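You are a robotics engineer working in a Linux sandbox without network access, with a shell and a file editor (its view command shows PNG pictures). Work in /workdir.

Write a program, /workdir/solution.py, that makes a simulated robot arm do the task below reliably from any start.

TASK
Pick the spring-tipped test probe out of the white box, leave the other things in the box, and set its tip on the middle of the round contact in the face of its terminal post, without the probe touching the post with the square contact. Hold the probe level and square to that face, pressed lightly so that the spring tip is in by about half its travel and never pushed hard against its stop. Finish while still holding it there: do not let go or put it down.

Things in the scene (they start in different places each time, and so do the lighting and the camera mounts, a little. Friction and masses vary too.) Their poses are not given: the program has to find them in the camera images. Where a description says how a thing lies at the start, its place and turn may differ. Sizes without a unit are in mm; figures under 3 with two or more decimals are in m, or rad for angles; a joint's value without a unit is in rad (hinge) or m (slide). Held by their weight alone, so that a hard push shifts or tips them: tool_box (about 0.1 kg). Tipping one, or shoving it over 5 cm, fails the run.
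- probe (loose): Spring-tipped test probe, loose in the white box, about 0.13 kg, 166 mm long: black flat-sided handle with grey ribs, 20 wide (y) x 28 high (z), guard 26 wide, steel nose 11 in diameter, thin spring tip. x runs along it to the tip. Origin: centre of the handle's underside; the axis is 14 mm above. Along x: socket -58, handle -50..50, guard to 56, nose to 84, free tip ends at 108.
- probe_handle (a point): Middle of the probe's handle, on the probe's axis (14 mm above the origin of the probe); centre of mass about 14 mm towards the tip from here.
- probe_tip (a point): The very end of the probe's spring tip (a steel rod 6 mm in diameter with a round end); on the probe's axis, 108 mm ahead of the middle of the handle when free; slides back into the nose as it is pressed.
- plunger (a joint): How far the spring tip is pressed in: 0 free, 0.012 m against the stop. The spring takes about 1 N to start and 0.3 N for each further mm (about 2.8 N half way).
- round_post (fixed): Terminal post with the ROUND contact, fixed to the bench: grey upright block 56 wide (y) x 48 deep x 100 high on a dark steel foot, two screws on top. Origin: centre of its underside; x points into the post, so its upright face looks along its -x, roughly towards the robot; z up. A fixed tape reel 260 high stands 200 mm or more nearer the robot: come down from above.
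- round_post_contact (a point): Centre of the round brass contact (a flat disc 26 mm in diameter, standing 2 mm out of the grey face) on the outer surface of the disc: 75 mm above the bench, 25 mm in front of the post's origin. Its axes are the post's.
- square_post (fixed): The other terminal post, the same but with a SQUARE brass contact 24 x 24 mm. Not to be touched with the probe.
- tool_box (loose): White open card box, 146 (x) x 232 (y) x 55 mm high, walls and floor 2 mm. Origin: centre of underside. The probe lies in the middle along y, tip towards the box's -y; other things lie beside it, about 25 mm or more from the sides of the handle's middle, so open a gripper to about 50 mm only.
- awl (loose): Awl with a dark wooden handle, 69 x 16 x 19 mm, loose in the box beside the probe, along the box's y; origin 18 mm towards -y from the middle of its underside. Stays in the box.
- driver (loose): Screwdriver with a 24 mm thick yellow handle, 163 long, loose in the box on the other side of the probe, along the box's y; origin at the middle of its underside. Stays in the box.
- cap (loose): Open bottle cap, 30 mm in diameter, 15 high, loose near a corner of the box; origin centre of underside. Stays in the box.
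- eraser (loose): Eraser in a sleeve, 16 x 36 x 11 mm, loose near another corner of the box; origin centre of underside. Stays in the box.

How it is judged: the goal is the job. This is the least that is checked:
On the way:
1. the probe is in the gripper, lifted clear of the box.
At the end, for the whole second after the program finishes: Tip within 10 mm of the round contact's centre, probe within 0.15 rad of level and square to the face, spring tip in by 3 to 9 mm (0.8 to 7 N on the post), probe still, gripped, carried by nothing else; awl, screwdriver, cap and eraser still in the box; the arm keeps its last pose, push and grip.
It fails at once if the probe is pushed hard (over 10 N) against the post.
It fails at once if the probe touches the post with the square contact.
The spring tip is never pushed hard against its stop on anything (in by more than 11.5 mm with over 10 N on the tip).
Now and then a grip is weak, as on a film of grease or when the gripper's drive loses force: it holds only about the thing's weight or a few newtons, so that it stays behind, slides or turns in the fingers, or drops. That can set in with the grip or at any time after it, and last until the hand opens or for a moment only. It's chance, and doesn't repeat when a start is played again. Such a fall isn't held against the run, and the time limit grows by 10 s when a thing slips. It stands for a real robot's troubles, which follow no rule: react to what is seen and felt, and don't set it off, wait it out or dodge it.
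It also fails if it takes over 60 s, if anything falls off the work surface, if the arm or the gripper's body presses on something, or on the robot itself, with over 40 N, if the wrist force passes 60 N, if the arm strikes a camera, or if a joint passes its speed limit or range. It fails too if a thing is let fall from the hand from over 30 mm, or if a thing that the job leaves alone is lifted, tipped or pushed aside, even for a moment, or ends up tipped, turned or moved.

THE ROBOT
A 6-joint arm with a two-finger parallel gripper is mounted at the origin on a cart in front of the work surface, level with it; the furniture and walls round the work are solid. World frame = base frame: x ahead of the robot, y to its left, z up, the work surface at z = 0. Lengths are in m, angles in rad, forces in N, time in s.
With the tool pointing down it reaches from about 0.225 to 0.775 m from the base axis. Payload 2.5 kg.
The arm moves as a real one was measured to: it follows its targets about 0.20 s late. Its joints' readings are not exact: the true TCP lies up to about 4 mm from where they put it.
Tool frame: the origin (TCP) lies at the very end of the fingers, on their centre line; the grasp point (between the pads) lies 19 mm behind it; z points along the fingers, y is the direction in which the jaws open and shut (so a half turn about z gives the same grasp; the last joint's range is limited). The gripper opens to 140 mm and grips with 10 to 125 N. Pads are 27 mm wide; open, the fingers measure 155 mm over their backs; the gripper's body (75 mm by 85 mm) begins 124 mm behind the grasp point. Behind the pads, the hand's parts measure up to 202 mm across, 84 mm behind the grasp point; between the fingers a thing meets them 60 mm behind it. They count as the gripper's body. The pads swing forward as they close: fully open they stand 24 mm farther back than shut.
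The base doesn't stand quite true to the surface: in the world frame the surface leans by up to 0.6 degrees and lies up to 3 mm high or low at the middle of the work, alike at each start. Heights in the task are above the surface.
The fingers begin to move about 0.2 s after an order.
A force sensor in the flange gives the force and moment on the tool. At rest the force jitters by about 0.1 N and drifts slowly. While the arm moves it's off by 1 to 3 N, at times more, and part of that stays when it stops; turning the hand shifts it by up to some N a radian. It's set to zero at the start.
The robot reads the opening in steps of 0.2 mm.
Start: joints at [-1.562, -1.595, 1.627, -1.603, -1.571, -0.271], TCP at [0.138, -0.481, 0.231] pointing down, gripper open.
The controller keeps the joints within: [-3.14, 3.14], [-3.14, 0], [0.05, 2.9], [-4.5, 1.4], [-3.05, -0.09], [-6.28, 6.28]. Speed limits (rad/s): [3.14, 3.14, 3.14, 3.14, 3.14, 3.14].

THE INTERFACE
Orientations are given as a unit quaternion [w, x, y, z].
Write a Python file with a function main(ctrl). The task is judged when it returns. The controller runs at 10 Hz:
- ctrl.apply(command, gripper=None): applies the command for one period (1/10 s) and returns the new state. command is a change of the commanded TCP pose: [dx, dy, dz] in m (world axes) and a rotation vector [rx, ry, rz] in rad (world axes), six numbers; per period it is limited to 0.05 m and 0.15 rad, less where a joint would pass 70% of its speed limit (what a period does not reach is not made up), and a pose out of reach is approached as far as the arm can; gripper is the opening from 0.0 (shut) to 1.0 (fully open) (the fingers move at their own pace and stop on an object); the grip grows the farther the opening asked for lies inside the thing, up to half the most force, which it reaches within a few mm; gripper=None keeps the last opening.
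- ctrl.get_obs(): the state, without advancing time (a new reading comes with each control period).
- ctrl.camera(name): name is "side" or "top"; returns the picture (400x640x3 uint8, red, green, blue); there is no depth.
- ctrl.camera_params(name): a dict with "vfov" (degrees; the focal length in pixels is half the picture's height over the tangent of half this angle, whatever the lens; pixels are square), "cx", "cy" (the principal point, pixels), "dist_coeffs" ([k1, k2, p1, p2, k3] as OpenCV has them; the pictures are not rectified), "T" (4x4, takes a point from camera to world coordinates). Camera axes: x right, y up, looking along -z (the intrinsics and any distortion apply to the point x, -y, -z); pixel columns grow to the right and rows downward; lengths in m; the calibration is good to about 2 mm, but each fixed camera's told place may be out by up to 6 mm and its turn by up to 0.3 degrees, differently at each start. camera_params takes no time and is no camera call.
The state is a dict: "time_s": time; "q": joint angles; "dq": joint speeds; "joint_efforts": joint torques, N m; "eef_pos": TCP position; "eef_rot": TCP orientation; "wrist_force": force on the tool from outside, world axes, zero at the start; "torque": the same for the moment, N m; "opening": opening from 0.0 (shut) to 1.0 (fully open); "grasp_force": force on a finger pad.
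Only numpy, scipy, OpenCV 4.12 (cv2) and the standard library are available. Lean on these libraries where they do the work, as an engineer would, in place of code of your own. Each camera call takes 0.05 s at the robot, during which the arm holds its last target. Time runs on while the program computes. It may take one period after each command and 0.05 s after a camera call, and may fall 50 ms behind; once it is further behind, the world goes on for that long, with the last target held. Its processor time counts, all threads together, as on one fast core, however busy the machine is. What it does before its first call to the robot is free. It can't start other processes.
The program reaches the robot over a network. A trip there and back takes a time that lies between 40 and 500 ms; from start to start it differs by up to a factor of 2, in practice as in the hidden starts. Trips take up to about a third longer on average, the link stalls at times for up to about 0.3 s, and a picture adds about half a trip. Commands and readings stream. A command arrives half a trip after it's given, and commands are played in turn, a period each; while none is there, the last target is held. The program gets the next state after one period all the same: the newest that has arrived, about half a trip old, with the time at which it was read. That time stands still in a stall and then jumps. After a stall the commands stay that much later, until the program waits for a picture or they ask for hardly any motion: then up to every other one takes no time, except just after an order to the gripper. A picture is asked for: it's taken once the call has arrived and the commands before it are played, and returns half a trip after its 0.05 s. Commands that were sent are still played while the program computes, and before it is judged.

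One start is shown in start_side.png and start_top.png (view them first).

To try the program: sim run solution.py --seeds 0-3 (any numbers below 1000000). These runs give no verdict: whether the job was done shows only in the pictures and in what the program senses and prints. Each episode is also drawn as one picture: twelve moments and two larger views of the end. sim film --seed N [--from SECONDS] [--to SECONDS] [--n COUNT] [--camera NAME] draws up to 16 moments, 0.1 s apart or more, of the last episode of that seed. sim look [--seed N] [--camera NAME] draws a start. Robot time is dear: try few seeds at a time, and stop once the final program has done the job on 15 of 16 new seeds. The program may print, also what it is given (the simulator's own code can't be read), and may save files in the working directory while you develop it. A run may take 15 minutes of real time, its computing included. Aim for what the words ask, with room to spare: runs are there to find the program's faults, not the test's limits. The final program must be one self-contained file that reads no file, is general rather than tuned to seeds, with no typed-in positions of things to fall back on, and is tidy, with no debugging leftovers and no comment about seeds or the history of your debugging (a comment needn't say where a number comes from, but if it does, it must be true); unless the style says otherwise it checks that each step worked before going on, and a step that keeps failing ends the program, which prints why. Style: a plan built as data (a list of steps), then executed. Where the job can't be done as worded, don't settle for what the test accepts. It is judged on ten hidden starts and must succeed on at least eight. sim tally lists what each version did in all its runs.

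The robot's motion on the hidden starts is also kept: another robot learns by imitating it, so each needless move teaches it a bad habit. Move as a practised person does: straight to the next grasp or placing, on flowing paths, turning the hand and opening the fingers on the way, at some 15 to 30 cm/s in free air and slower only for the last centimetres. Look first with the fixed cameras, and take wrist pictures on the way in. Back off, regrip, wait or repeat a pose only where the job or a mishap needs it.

View /workdir/start_side.png

View /workdir/start_top.png

```bash
cd /workdir; ls -la; sim --help; sim run --help; sim look --help; sim film --help; nproc; python3 -V
```

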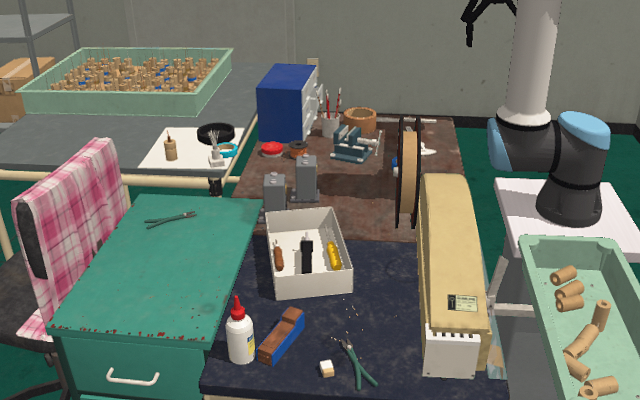

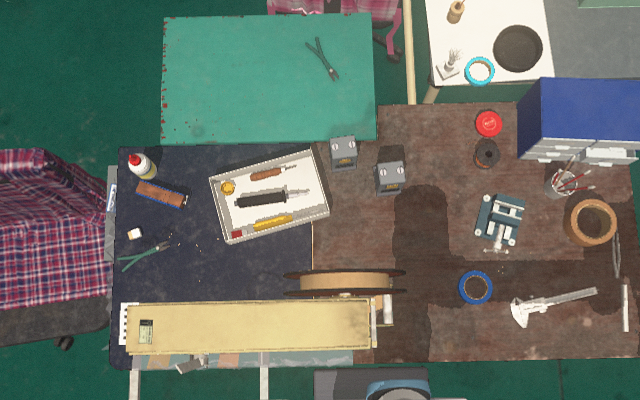

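```text
total 804
drwxr-xr-x  3 agent agent   4096 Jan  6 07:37 .
drwxr-xr-x 23 root  root    4096 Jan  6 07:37 ..
drwxr-xr-x  2 agent agent   4096 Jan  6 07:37 pics
-rw-r--r--  1 agent agent 370385 Jan  1  1970 start_side.png
-rw-r--r--  1 agent agent 434689 Jan  1  1970 start_top.png
usage: sim [-h] {run,look,film,tally} ...

positional arguments:
  {run,look,film,tally}

options:
  -h, --help            show this help message and exit
usage: sim run [-h] [--seeds SEEDS] [--film] program

positional arguments:
  program

options:
  -h, --help     show this help message and exit
  --seeds SEEDS
  --film
usage: sim look [-h] [--seed SEED] [--camera CAMERA]

options:
  -h, --help       show this help message and exit
  --seed SEED
  --camera CAMERA
usage: sim film [-h] [--seed SEED] [--from START] [--to STOP] [--n N]
                [--camera CAMERA]

options:
  -h, --help       show this help message and exit
  --seed SEED
  --from START
  --to STOP
  --n N
  --camera CAMERA
4
Python 3.13.15
```

```bash
cd /workdir; mkdir -p dev; cat > dev/grab.py <<'E'
import numpy as np, pickle, time
def main(ctrl):
    o=ctrl.get_obs(); print(o)
    d={'obs':o}
    for n in('top','side'):
        d[n+'_p']=ctrl.camera_params(n); print(d[n+'_p'])
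        d[n]=[ctrl.camera(n) for i in range(2)]
        print(ctrl.get_obs()['time_s'])
    pickle.dump(d,open('/workdir/dev/g_%d.pkl'%(time.time()*1000),'wb'))
E
sim run dev/grab.py --seeds 0; ls dev pics; sim look --seed 1; ls pics
python3 -c "
import cv2
a=cv2.imread('start_top.png')[120:260,195:425];b=cv2.imread('start_side.png')[140:310,230:400]
cv2.imwrite('dev/a.png',cv2.resize(a,None,fx=6,fy=6,interpolation=cv2.INTER_CUBIC));cv2.imwrite('dev/b.png',cv2.resize(b,None,fx=6,fy=6,interpolation=cv2.INTER_CUBIC))"
```

View /workdir/dev/a.png

View /workdir/dev/b.png

```text
seed 0: ran (1.97 s)
  peaks (forces smoothed over 0.04 s; joint_speed as a share of its limit): {'wrist_N': 0.03, 'joint_speed': 0.0}
  printed:
    {'time_s': 0.0, 'q': array([-1.562328, -1.594512,  1.627248, -1.603488, -1.5708  , -0.271368]), 'dq': array([ 4.53298815e-04, -1.61304012e-04, -3.46093759e-04, -1.71442724e-04,
            6.91097510e-04,  7.53129809e-05]), 'joint_efforts': array([ 7.05587911e-02, -2.25987088e+01, -2.37061306e+01, -2.63796611e+00,
            3.21465269e-03,  1.73090738e-03]), 'eef_pos': array([ 0.13807305, -0.48054451,  0.23117984]), 'eef_rot': array([-1.64735744e-05,  7.98811099e-01, -6.01581937e-01, -1.49402357e-05]), 'wrist_force': array([0., 0., 0.]), 'torque': array([-4.91877605e-05, -6.92087504e-04,  4.18650929e-04]), 'grasp_force': 0.0, 'opening': 1.0006857142857142}
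    {'vfov': 35.52852520170211, 'cx': 323.5801079887911, 'cy': 197.01411313254485, 'dist_coeffs': array([0.00720397, 0.        , 0.        , 0.        , 0.        ]), 'T': array([[-0.00455479,  0.98027698, -0.19757607,  0.31780336],
           [-0.99998542, -0.00503823, -0.00194424,  0.12858748],
           [-0.00290133,  0.19756433,  0.98028563,  1.3602371 ],
           [ 0.        ,  0.        ,  0.        ,  1.        ]])}
    0.2667
    {'vfov': 36.08861636339397, 'cx': 318.8364656045706, 'cy': 188.82386109069344, 'dist_coeffs': array([-0.12330073,  0.        ,  0.        ,  0.        ,  0.        ]), 'T': array([[-0.99554976,  0.04142201, -0.0846457 ,  0.44550111],
           [-0.09402047, -0.49749056,  0.86235914,  1.25104399],
           [-0.00638979,  0.86647987,  0.49917113,  0.73562402],
           [ 0.        ,  0.        ,  0.        ,  1.        ]])}
    0.6333
1 run
dev:
g_1799221094906.pkl
grab.py

pics:
picture: /workdir/pics/look_1.png
look_1.png
```

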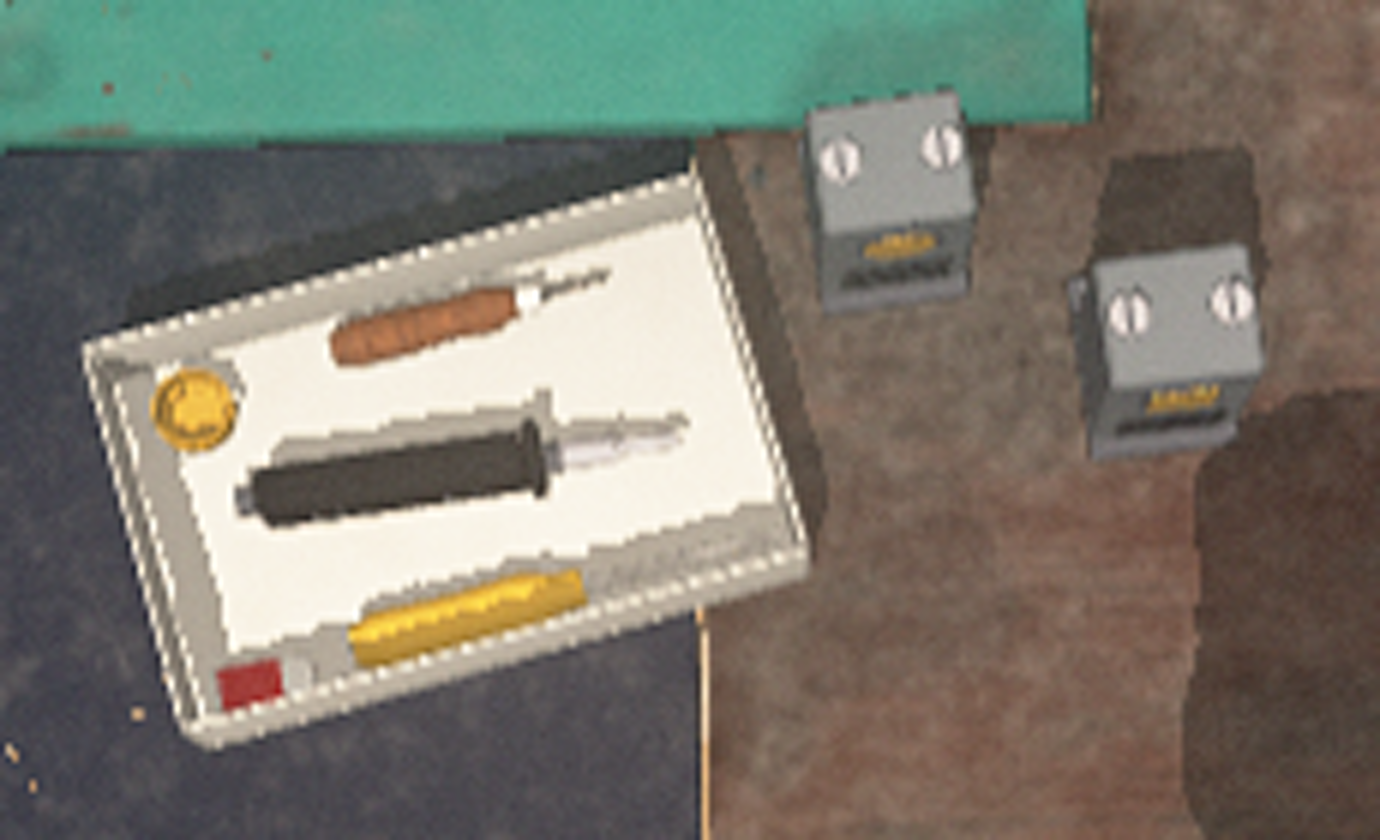

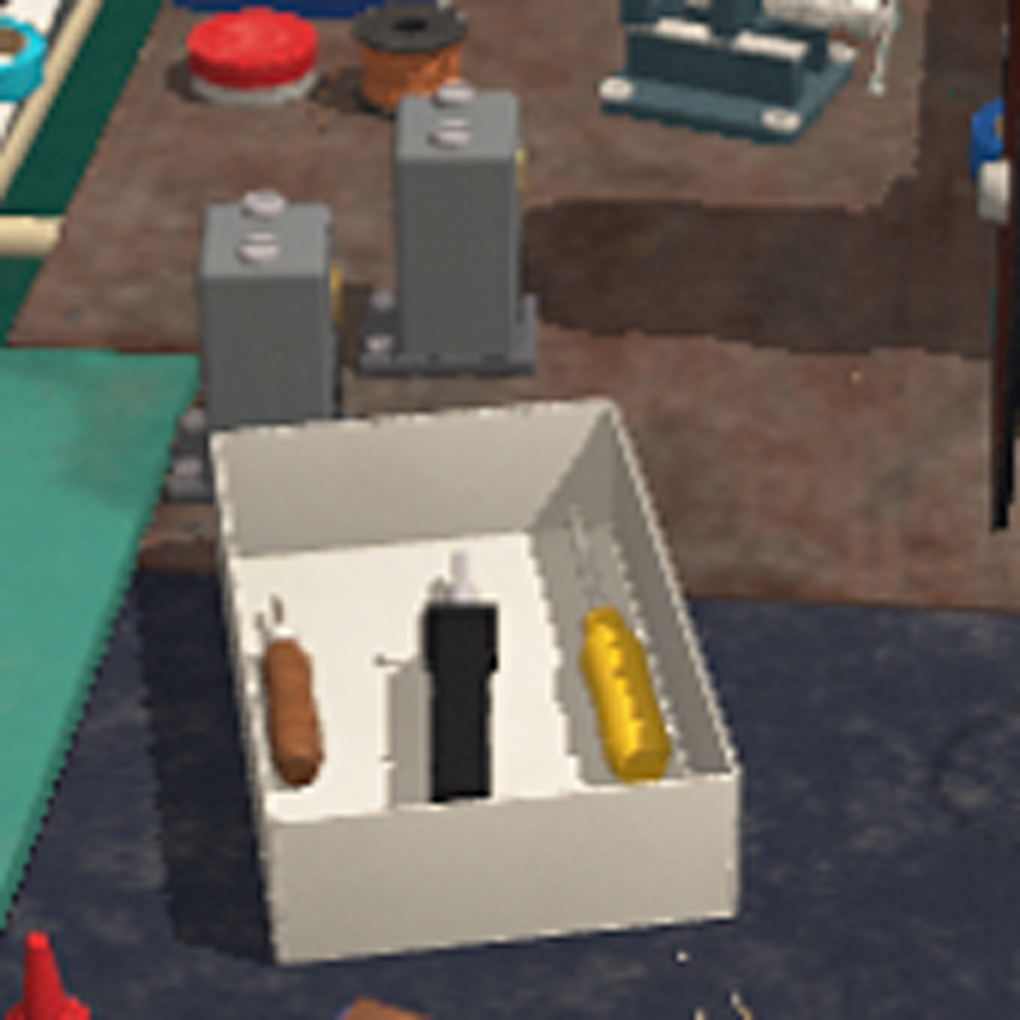

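```bash
cd /workdir; rm dev/g_*; cat > dev/grab.py <<'E'
import numpy as np, pickle, glob
def main(ctrl):
    d={}
    for n in('top','side'):
        d[n+'_p']=ctrl.camera_params(n)
        d[n]=[ctrl.camera(n) for i in range(3 if n=='top' else 1)]
    k=len(glob.glob('/workdir/dev/g_*.pkl'))
    print(k,ctrl.get_obs()['time_s'],d['top_p']['T'][:3,3],d['side_p']['T'][:3,3])
    pickle.dump(d,open('/workdir/dev/g_%03d.pkl'%k,'wb'))
E
for s in 0 1 2 3 4 5 6 7 8 9 10 11; do sim run dev/grab.py --seeds $s | grep -v peaks; done; sim tally; ls pics dev
```

View /workdir/pics/look_1.png

```text
seed 0: ran (1.97 s)
  printed:
    0 0.6333 [0.31780336 0.12858748 1.3602371 ] [0.44550111 1.25104399 0.73562402]
1 run
seed 1: ran (2.04 s)
  printed:
    1 0.7 [0.31755334 0.11791458 1.35571276] [0.46321838 1.25594459 0.75874316]
1 run
seed 2: ran (1.98 s)
  printed:
    2 0.65 [0.30399364 0.11027648 1.38463145] [0.46826868 1.25091134 0.75378091]
1 run
seed 3: ran (1.83 s)
  printed:
    3 0.5 [0.31921407 0.10987051 1.37945793] [0.4452024  1.24846734 0.75060215]
1 run
seed 4: ran (1.82 s)
  printed:
    4 0.5 [0.31972353 0.11613471 1.35229077] [0.45223899 1.25721264 0.75937423]
1 run
seed 5: ran (2.06 s)
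  printed:
    5 0.725 [0.29431796 0.11620104 1.38244802] [0.47409163 1.24580628 0.74451984]
1 run
seed 6: ran (1.92 s)
  printed:
    6 0.5917 [0.3021029  0.09747409 1.38322723] [0.44849    1.24588838 0.75980647]
1 run
seed 7: ran (1.95 s)
  printed:
    7 0.6083 [0.31885429 0.12685303 1.35246139] [0.4472671  1.23205093 0.72979629]
1 run
seed 8: ran (1.84 s)
  printed:
    8 0.5167 [0.29314225 0.12268628 1.3743363 ] [0.47409864 1.25907825 0.75248657]
1 run
seed 9: ran (1.89 s)
  printed:
    9 0.5583 [0.29190327 0.11142191 1.37968936] [0.46431609 1.23128222 0.74235823]
1 run
seed 10: ran (1.83 s)
  printed:
    10 0.5 [0.30695141 0.11246326 1.38611916] [0.46010907 1.2712955  0.73546683]
1 run
seed 11: ran (1.92 s)
  printed:
    11 0.575 [0.29506882 0.11483587 1.35376253] [0.4507949  1.24833382 0.74062882]
1 run
version 1, dev/grab.py: 1 runs, on seeds 0; peak wrist force 0 N, highest fall 0 mm
version 2, dev/grab.py: 12 runs, on seeds 0-11; peak wrist force 0 N, highest fall 0 mm
The program as it stands hasn't run.
dev:
a.png
b.png
g_000.pkl
g_001.pkl
g_002.pkl
g_003.pkl
g_004.pkl
g_005.pkl
g_006.pkl
g_007.pkl
g_008.pkl
g_009.pkl
g_010.pkl
g_011.pkl
grab.py

pics:
look_1.png
```

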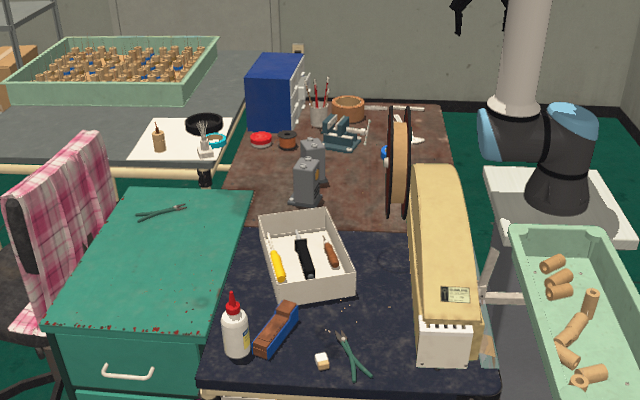

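```bash
cd /workdir; cat > dev/mont.py <<'E'
import pickle,glob,cv2,numpy as np
D=[pickle.load(open(f,'rb')) for f in sorted(glob.glob('dev/g_*.pkl'))]
def grid(L,n): return np.vstack([np.hstack(L[i:i+n]) for i in range(0,len(L),n)])
cv2.imwrite('dev/a.png',grid([cv2.resize(d['top'][0][100:330,170:470,::-1],None,fx=2,fy=2,interpolation=cv2.INTER_CUBIC) for d in D],3))
cv2.imwrite('dev/b.png',grid([cv2.resize(d['side'][0][110:320,220:440,::-1],None,fx=2,fy=2,interpolation=cv2.INTER_CUBIC) for d in D],4))
for d in D: print(d['top_p']['vfov'],d['top_p']['dist_coeffs'][0],np.std(d['top'][0].astype(float)-d['top'][1])/1.414)
E
python3 dev/mont.py
```

View /workdir/dev/a.png

View /workdir/dev/b.png

```text
35.52852520170211 0.007203968570876989 2.356739815384642
35.52852520170211 0.007203968570876989 2.3642266323169134
35.52852520170211 0.007203968570876989 2.3879264712900907
35.52852520170211 0.007203968570876989 2.382196733246747
35.52852520170211 0.007203968570876989 2.4656680070174897
35.52852520170211 0.007203968570876989 2.5138775353844283
35.52852520170211 0.007203968570876989 2.354986291456468
35.52852520170211 0.007203968570876989 2.488698577792478
35.52852520170211 0.007203968570876989 2.458135348576759
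35.52852520170211 0.007203968570876989 2.487087529236327
35.52852520170211 0.007203968570876989 2.337645624013835
35.52852520170211 0.007203968570876989 2.3859727439666862
```

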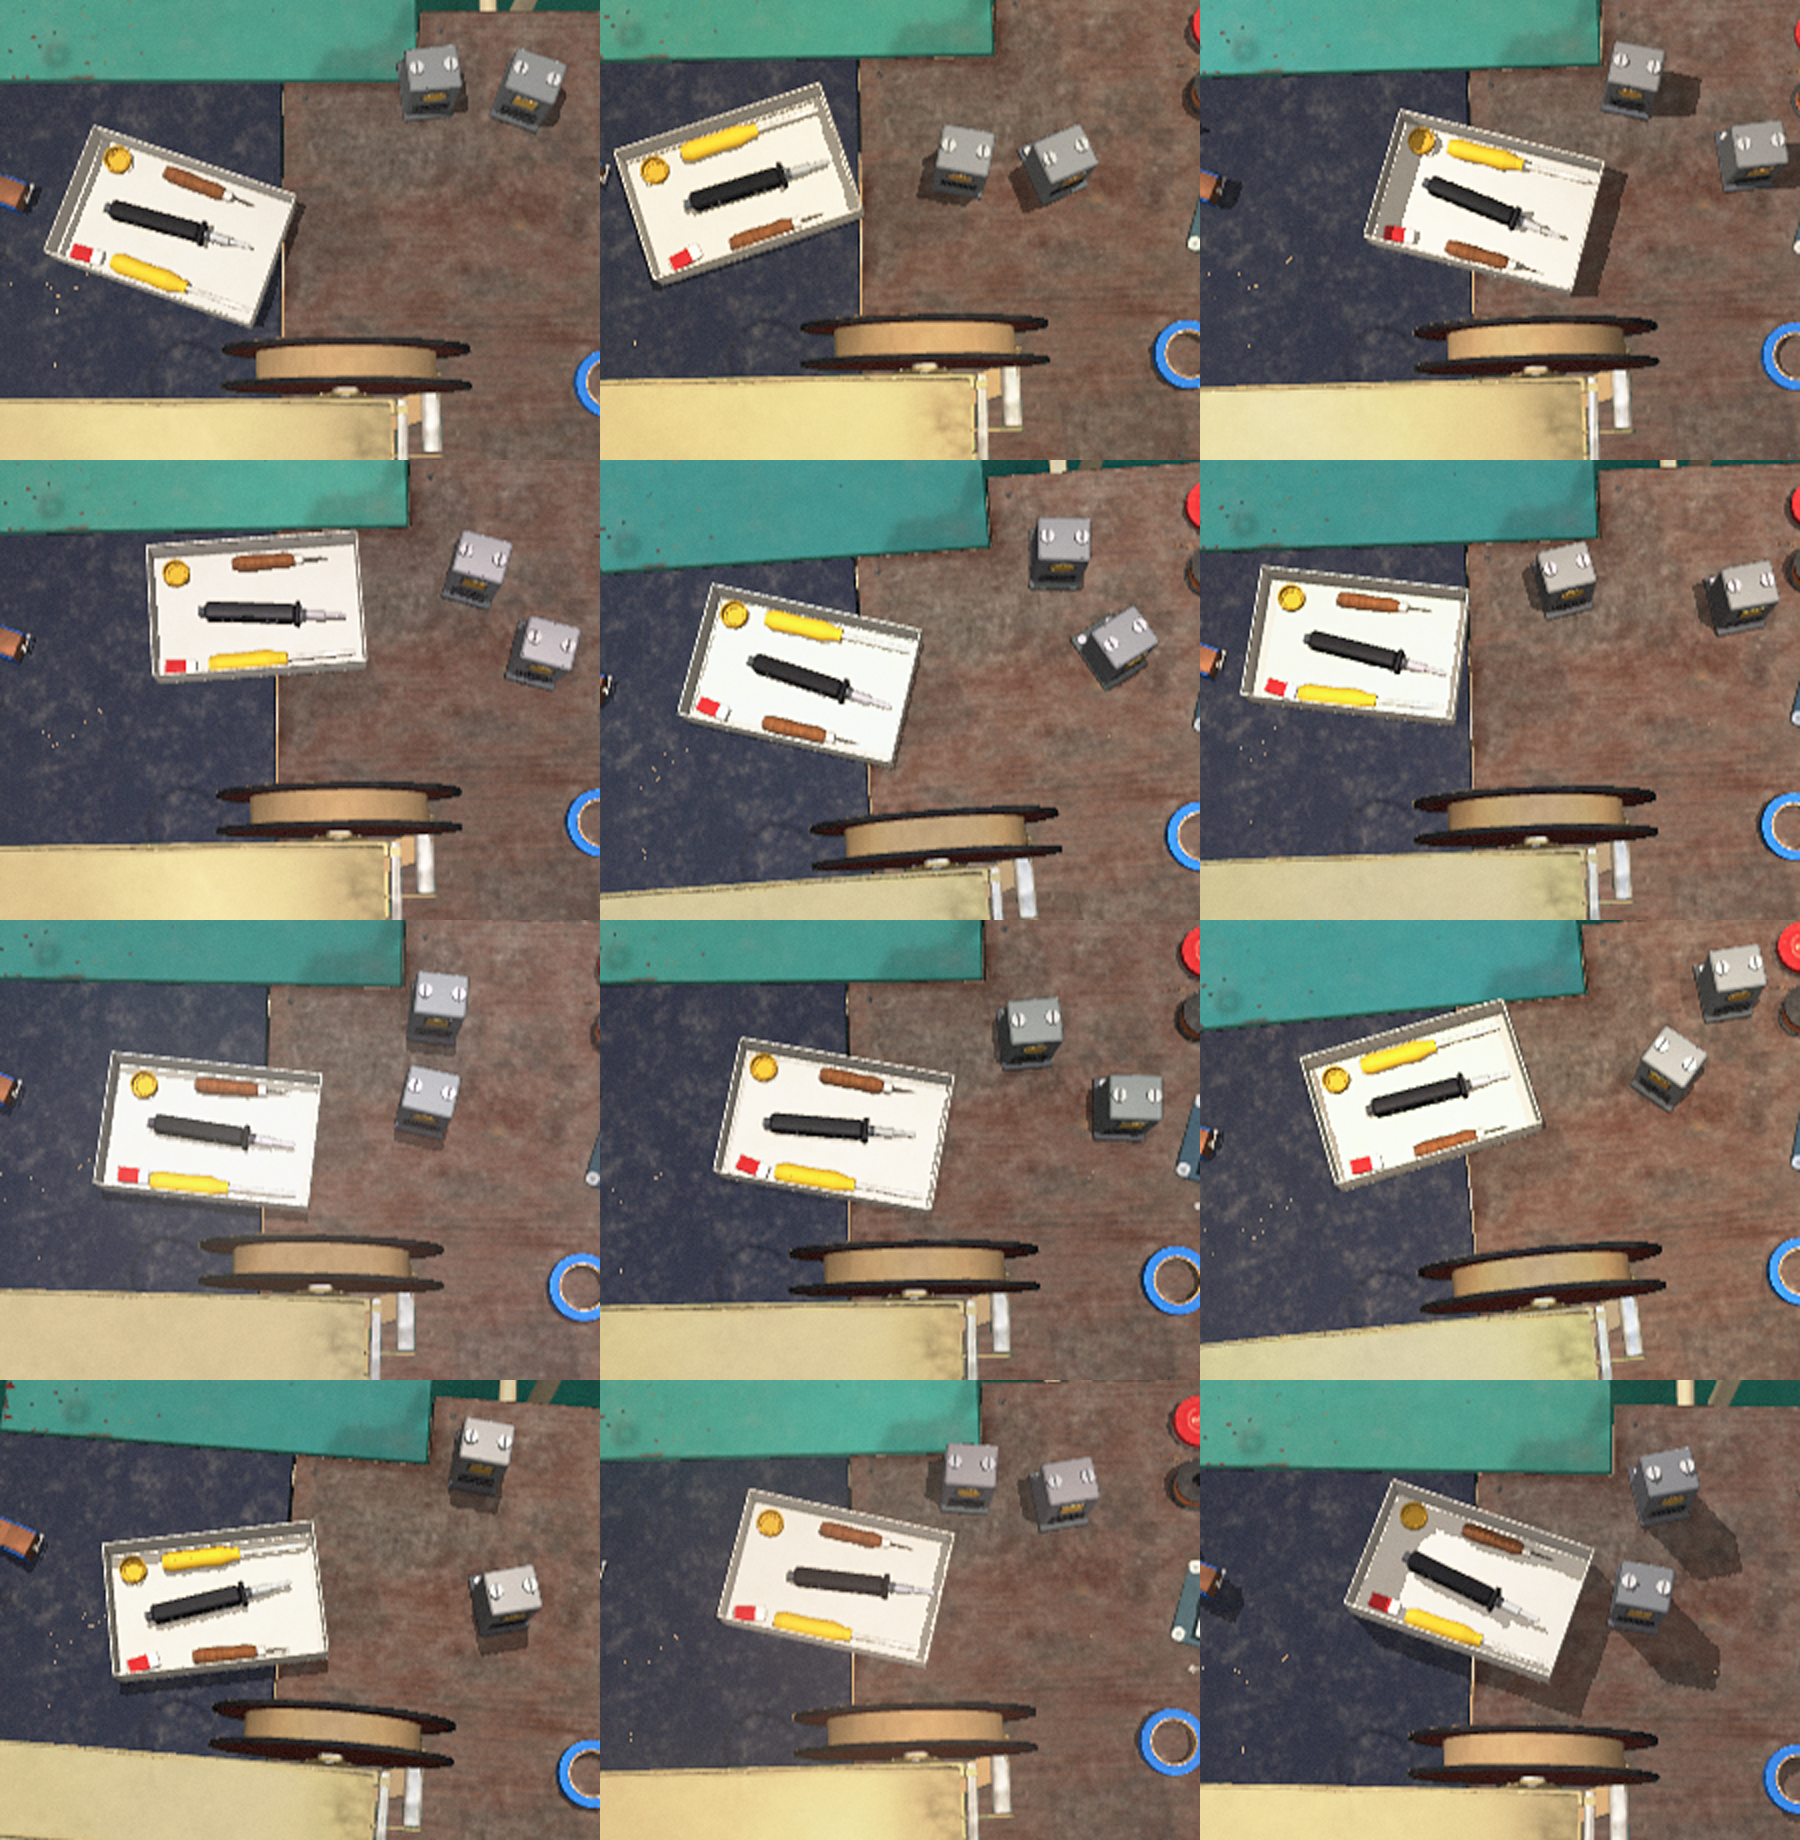

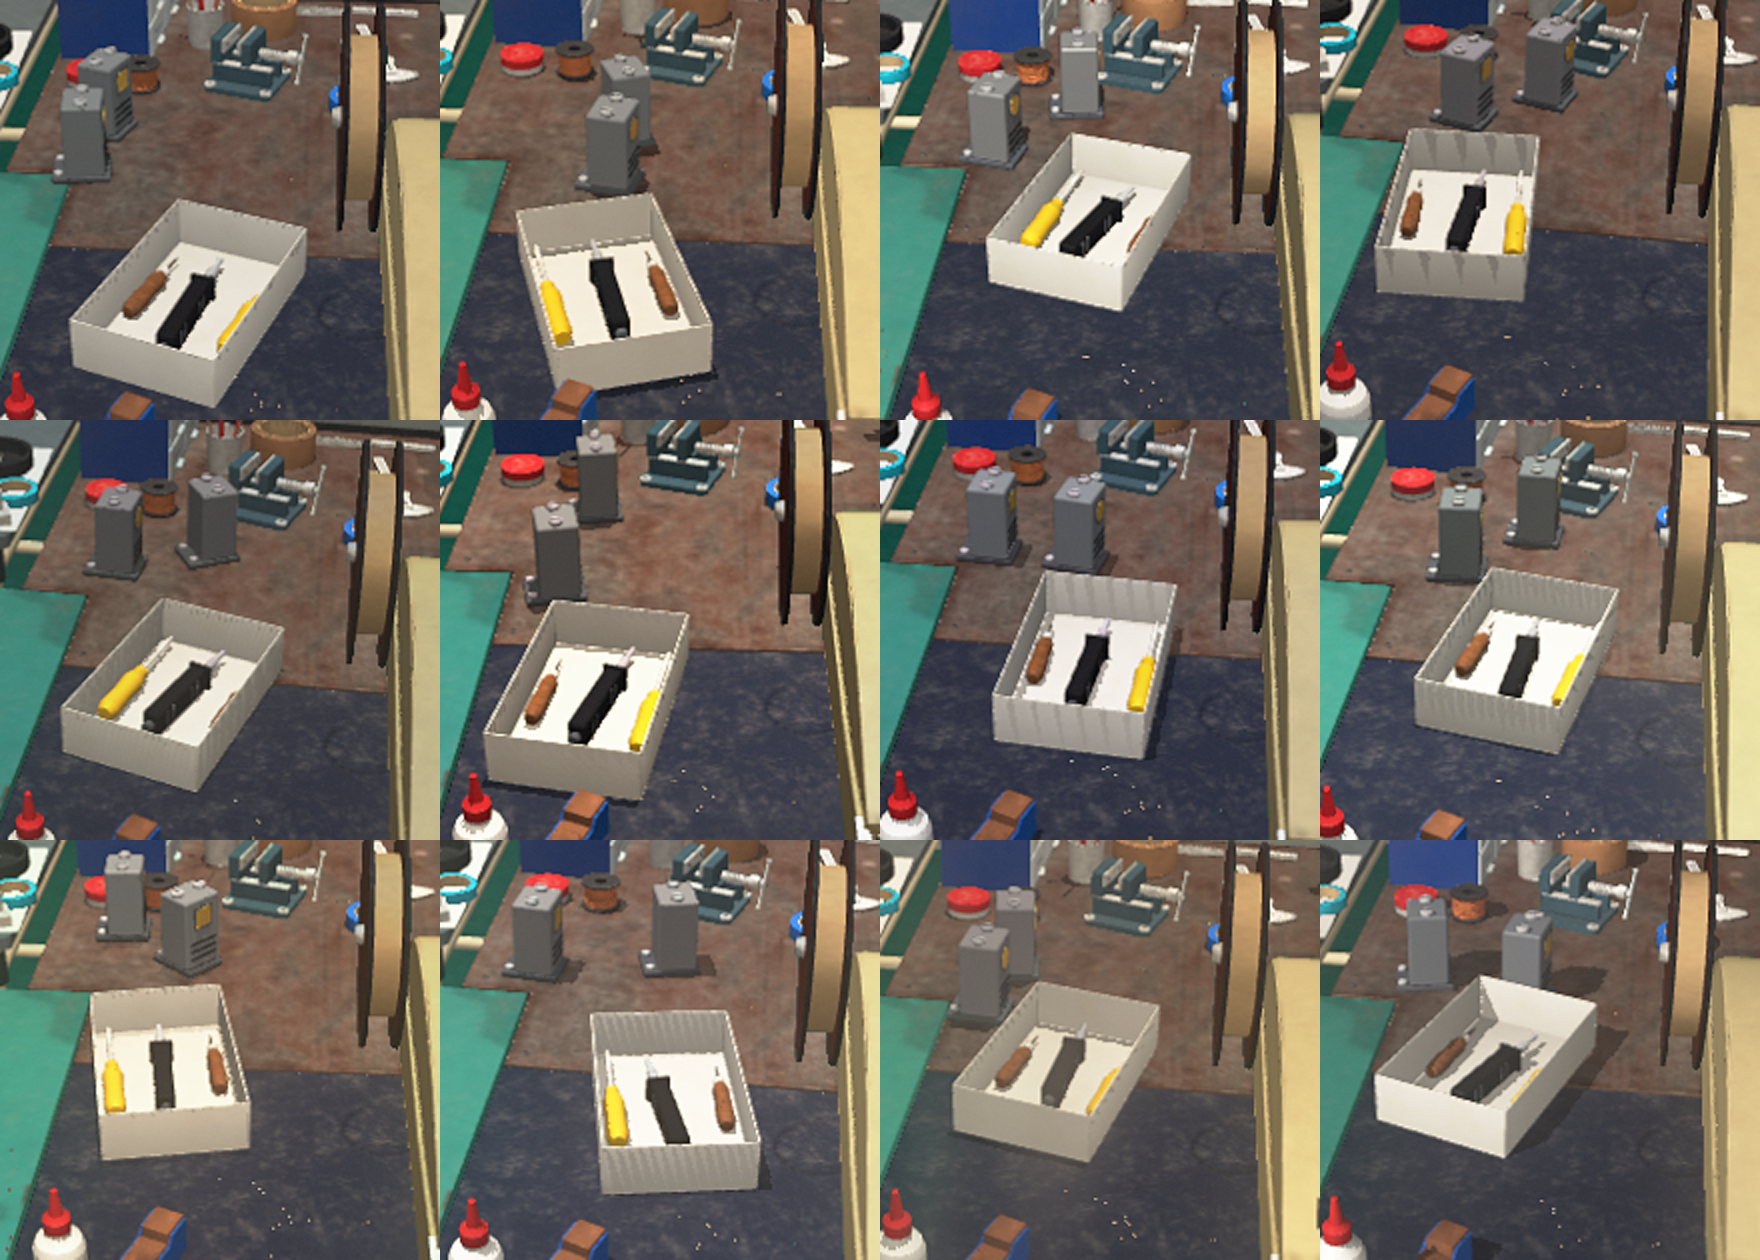

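```bash
cd /workdir; cat > dev/common.py <<'E'
import pickle,glob,cv2,numpy as np
def load(): return [pickle.load(open(f,'rb')) for f in sorted(glob.glob('/workdir/dev/g_*.pkl'))]
def grid(L,n):
    L=list(L)
    while len(L)%n: L.append(L[0]*0)
    return np.vstack([np.hstack(L[i:i+n]) for i in range(0,len(L),n)])
class Cam:
    def __init__(s,p):
        f=200/np.tan(np.radians(p['vfov'])/2)
        s.K=np.array([[f,0,p['cx']],[0,f,p['cy']],[0,0,1]]); s.d=np.array(p['dist_coeffs'],float)
        T=np.array(p['T']); s.R=T[:3,:3]*[1,-1,-1]; s.c=T[:3,3].copy()
    def project(s,P):
        P=np.asarray(P,float); q=(P-s.c)@s.R; n=q[...,:2]/q[...,2:]
        r2=(n**2).sum(-1,keepdims=True)
        return n*(1+s.d[0]*r2)*s.K[0,0]+s.K[:2,2]
    def plane(s,uv,z):
        n=cv2.undistortPoints(np.asarray(uv,float).reshape(-1,1,2),s.K,s.d).reshape(-1,2)
        r=np.c_[n,np.ones(len(n))]@s.R.T
        return s.c+r*((z-s.c[2])/r[:,2:])
    def ortho(s,im,z,x0,x1,y0,y1,st):
        X,Y=np.meshgrid(np.arange(x1,x0,-st),np.arange(y1,y0,-st),indexing='ij')
        uv=s.project(np.dstack([X,Y,X*0+z])).astype(np.float32)
        return cv2.remap(im,uv[...,0],uv[...,1],cv2.INTER_CUBIC)
E
cat > dev/t1.py <<'E'
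from common import *
D=load();L=[];M=[]
for k,d in enumerate(D):
    c=Cam(d['top_p']);im=np.mean(d['top'],0).astype(np.float32)
    g=im.min(2); r=cv2.GaussianBlur(g,(0,0),1.5)-cv2.GaussianBlur(g,(0,0),4)
    v,u=np.nonzero((r==cv2.dilate(r,np.ones((7,7))))&(r>15)&(g>120))
    P=c.plane(np.c_[u,v],.103)
    out=[]
    for i in range(len(P)):
        for j in range(len(P)):
            e=P[i]-P[j]
            m=(P[i]+P[j])/2
            if .028<np.hypot(*e[:2])<.04 and e[1]>.024 and .5<m[0]<.75 and -.15<m[1]<.13 and 50<g[(v[i]+v[j])//2+7,(u[i]+u[j])//2]<180: out.append((r[v[i],u[i]]+r[v[j],u[j]],m,np.arctan2(-e[0],e[1]),np.hypot(*e[:2])))
    out.sort(key=lambda a:-a[0])
    for o in sorted(out[:2],key=lambda o:-o[1][1]):
        print(k,np.round(o[1],3),round(o[2],2),round(o[3],4),round(o[0]))
        u0,v0=c.project(o[1]).astype(int)
        L.append(cv2.resize(np.clip(im[v0-14:v0+32,u0-20:u0+20,::-1]*1.3,0,255).astype(np.uint8),None,fx=8,fy=8,interpolation=cv2.INTER_NEAREST))
cv2.imwrite('a.png',grid(L,6))
E
cd dev; python3 t1.py
```

View /workdir/dev/a.png

```text
0 [0.698 0.008 0.103] -0.67 0.0316 62
2 [0.603 0.103 0.103] -0.75 0.0363 58
3 [0.554 0.081 0.103] -0.21 0.0318 67
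3 [ 0.647 -0.074  0.103] 0.37 0.0344 56
5 [0.671 0.053 0.103] 0.24 0.04 70
7 [ 0.584 -0.121  0.103] 0.04 0.0393 50
7 [ 0.577 -0.128  0.103] 0.52 0.0292 52
8 [ 0.595 -0.087  0.103] 0.81 0.0355 84
```

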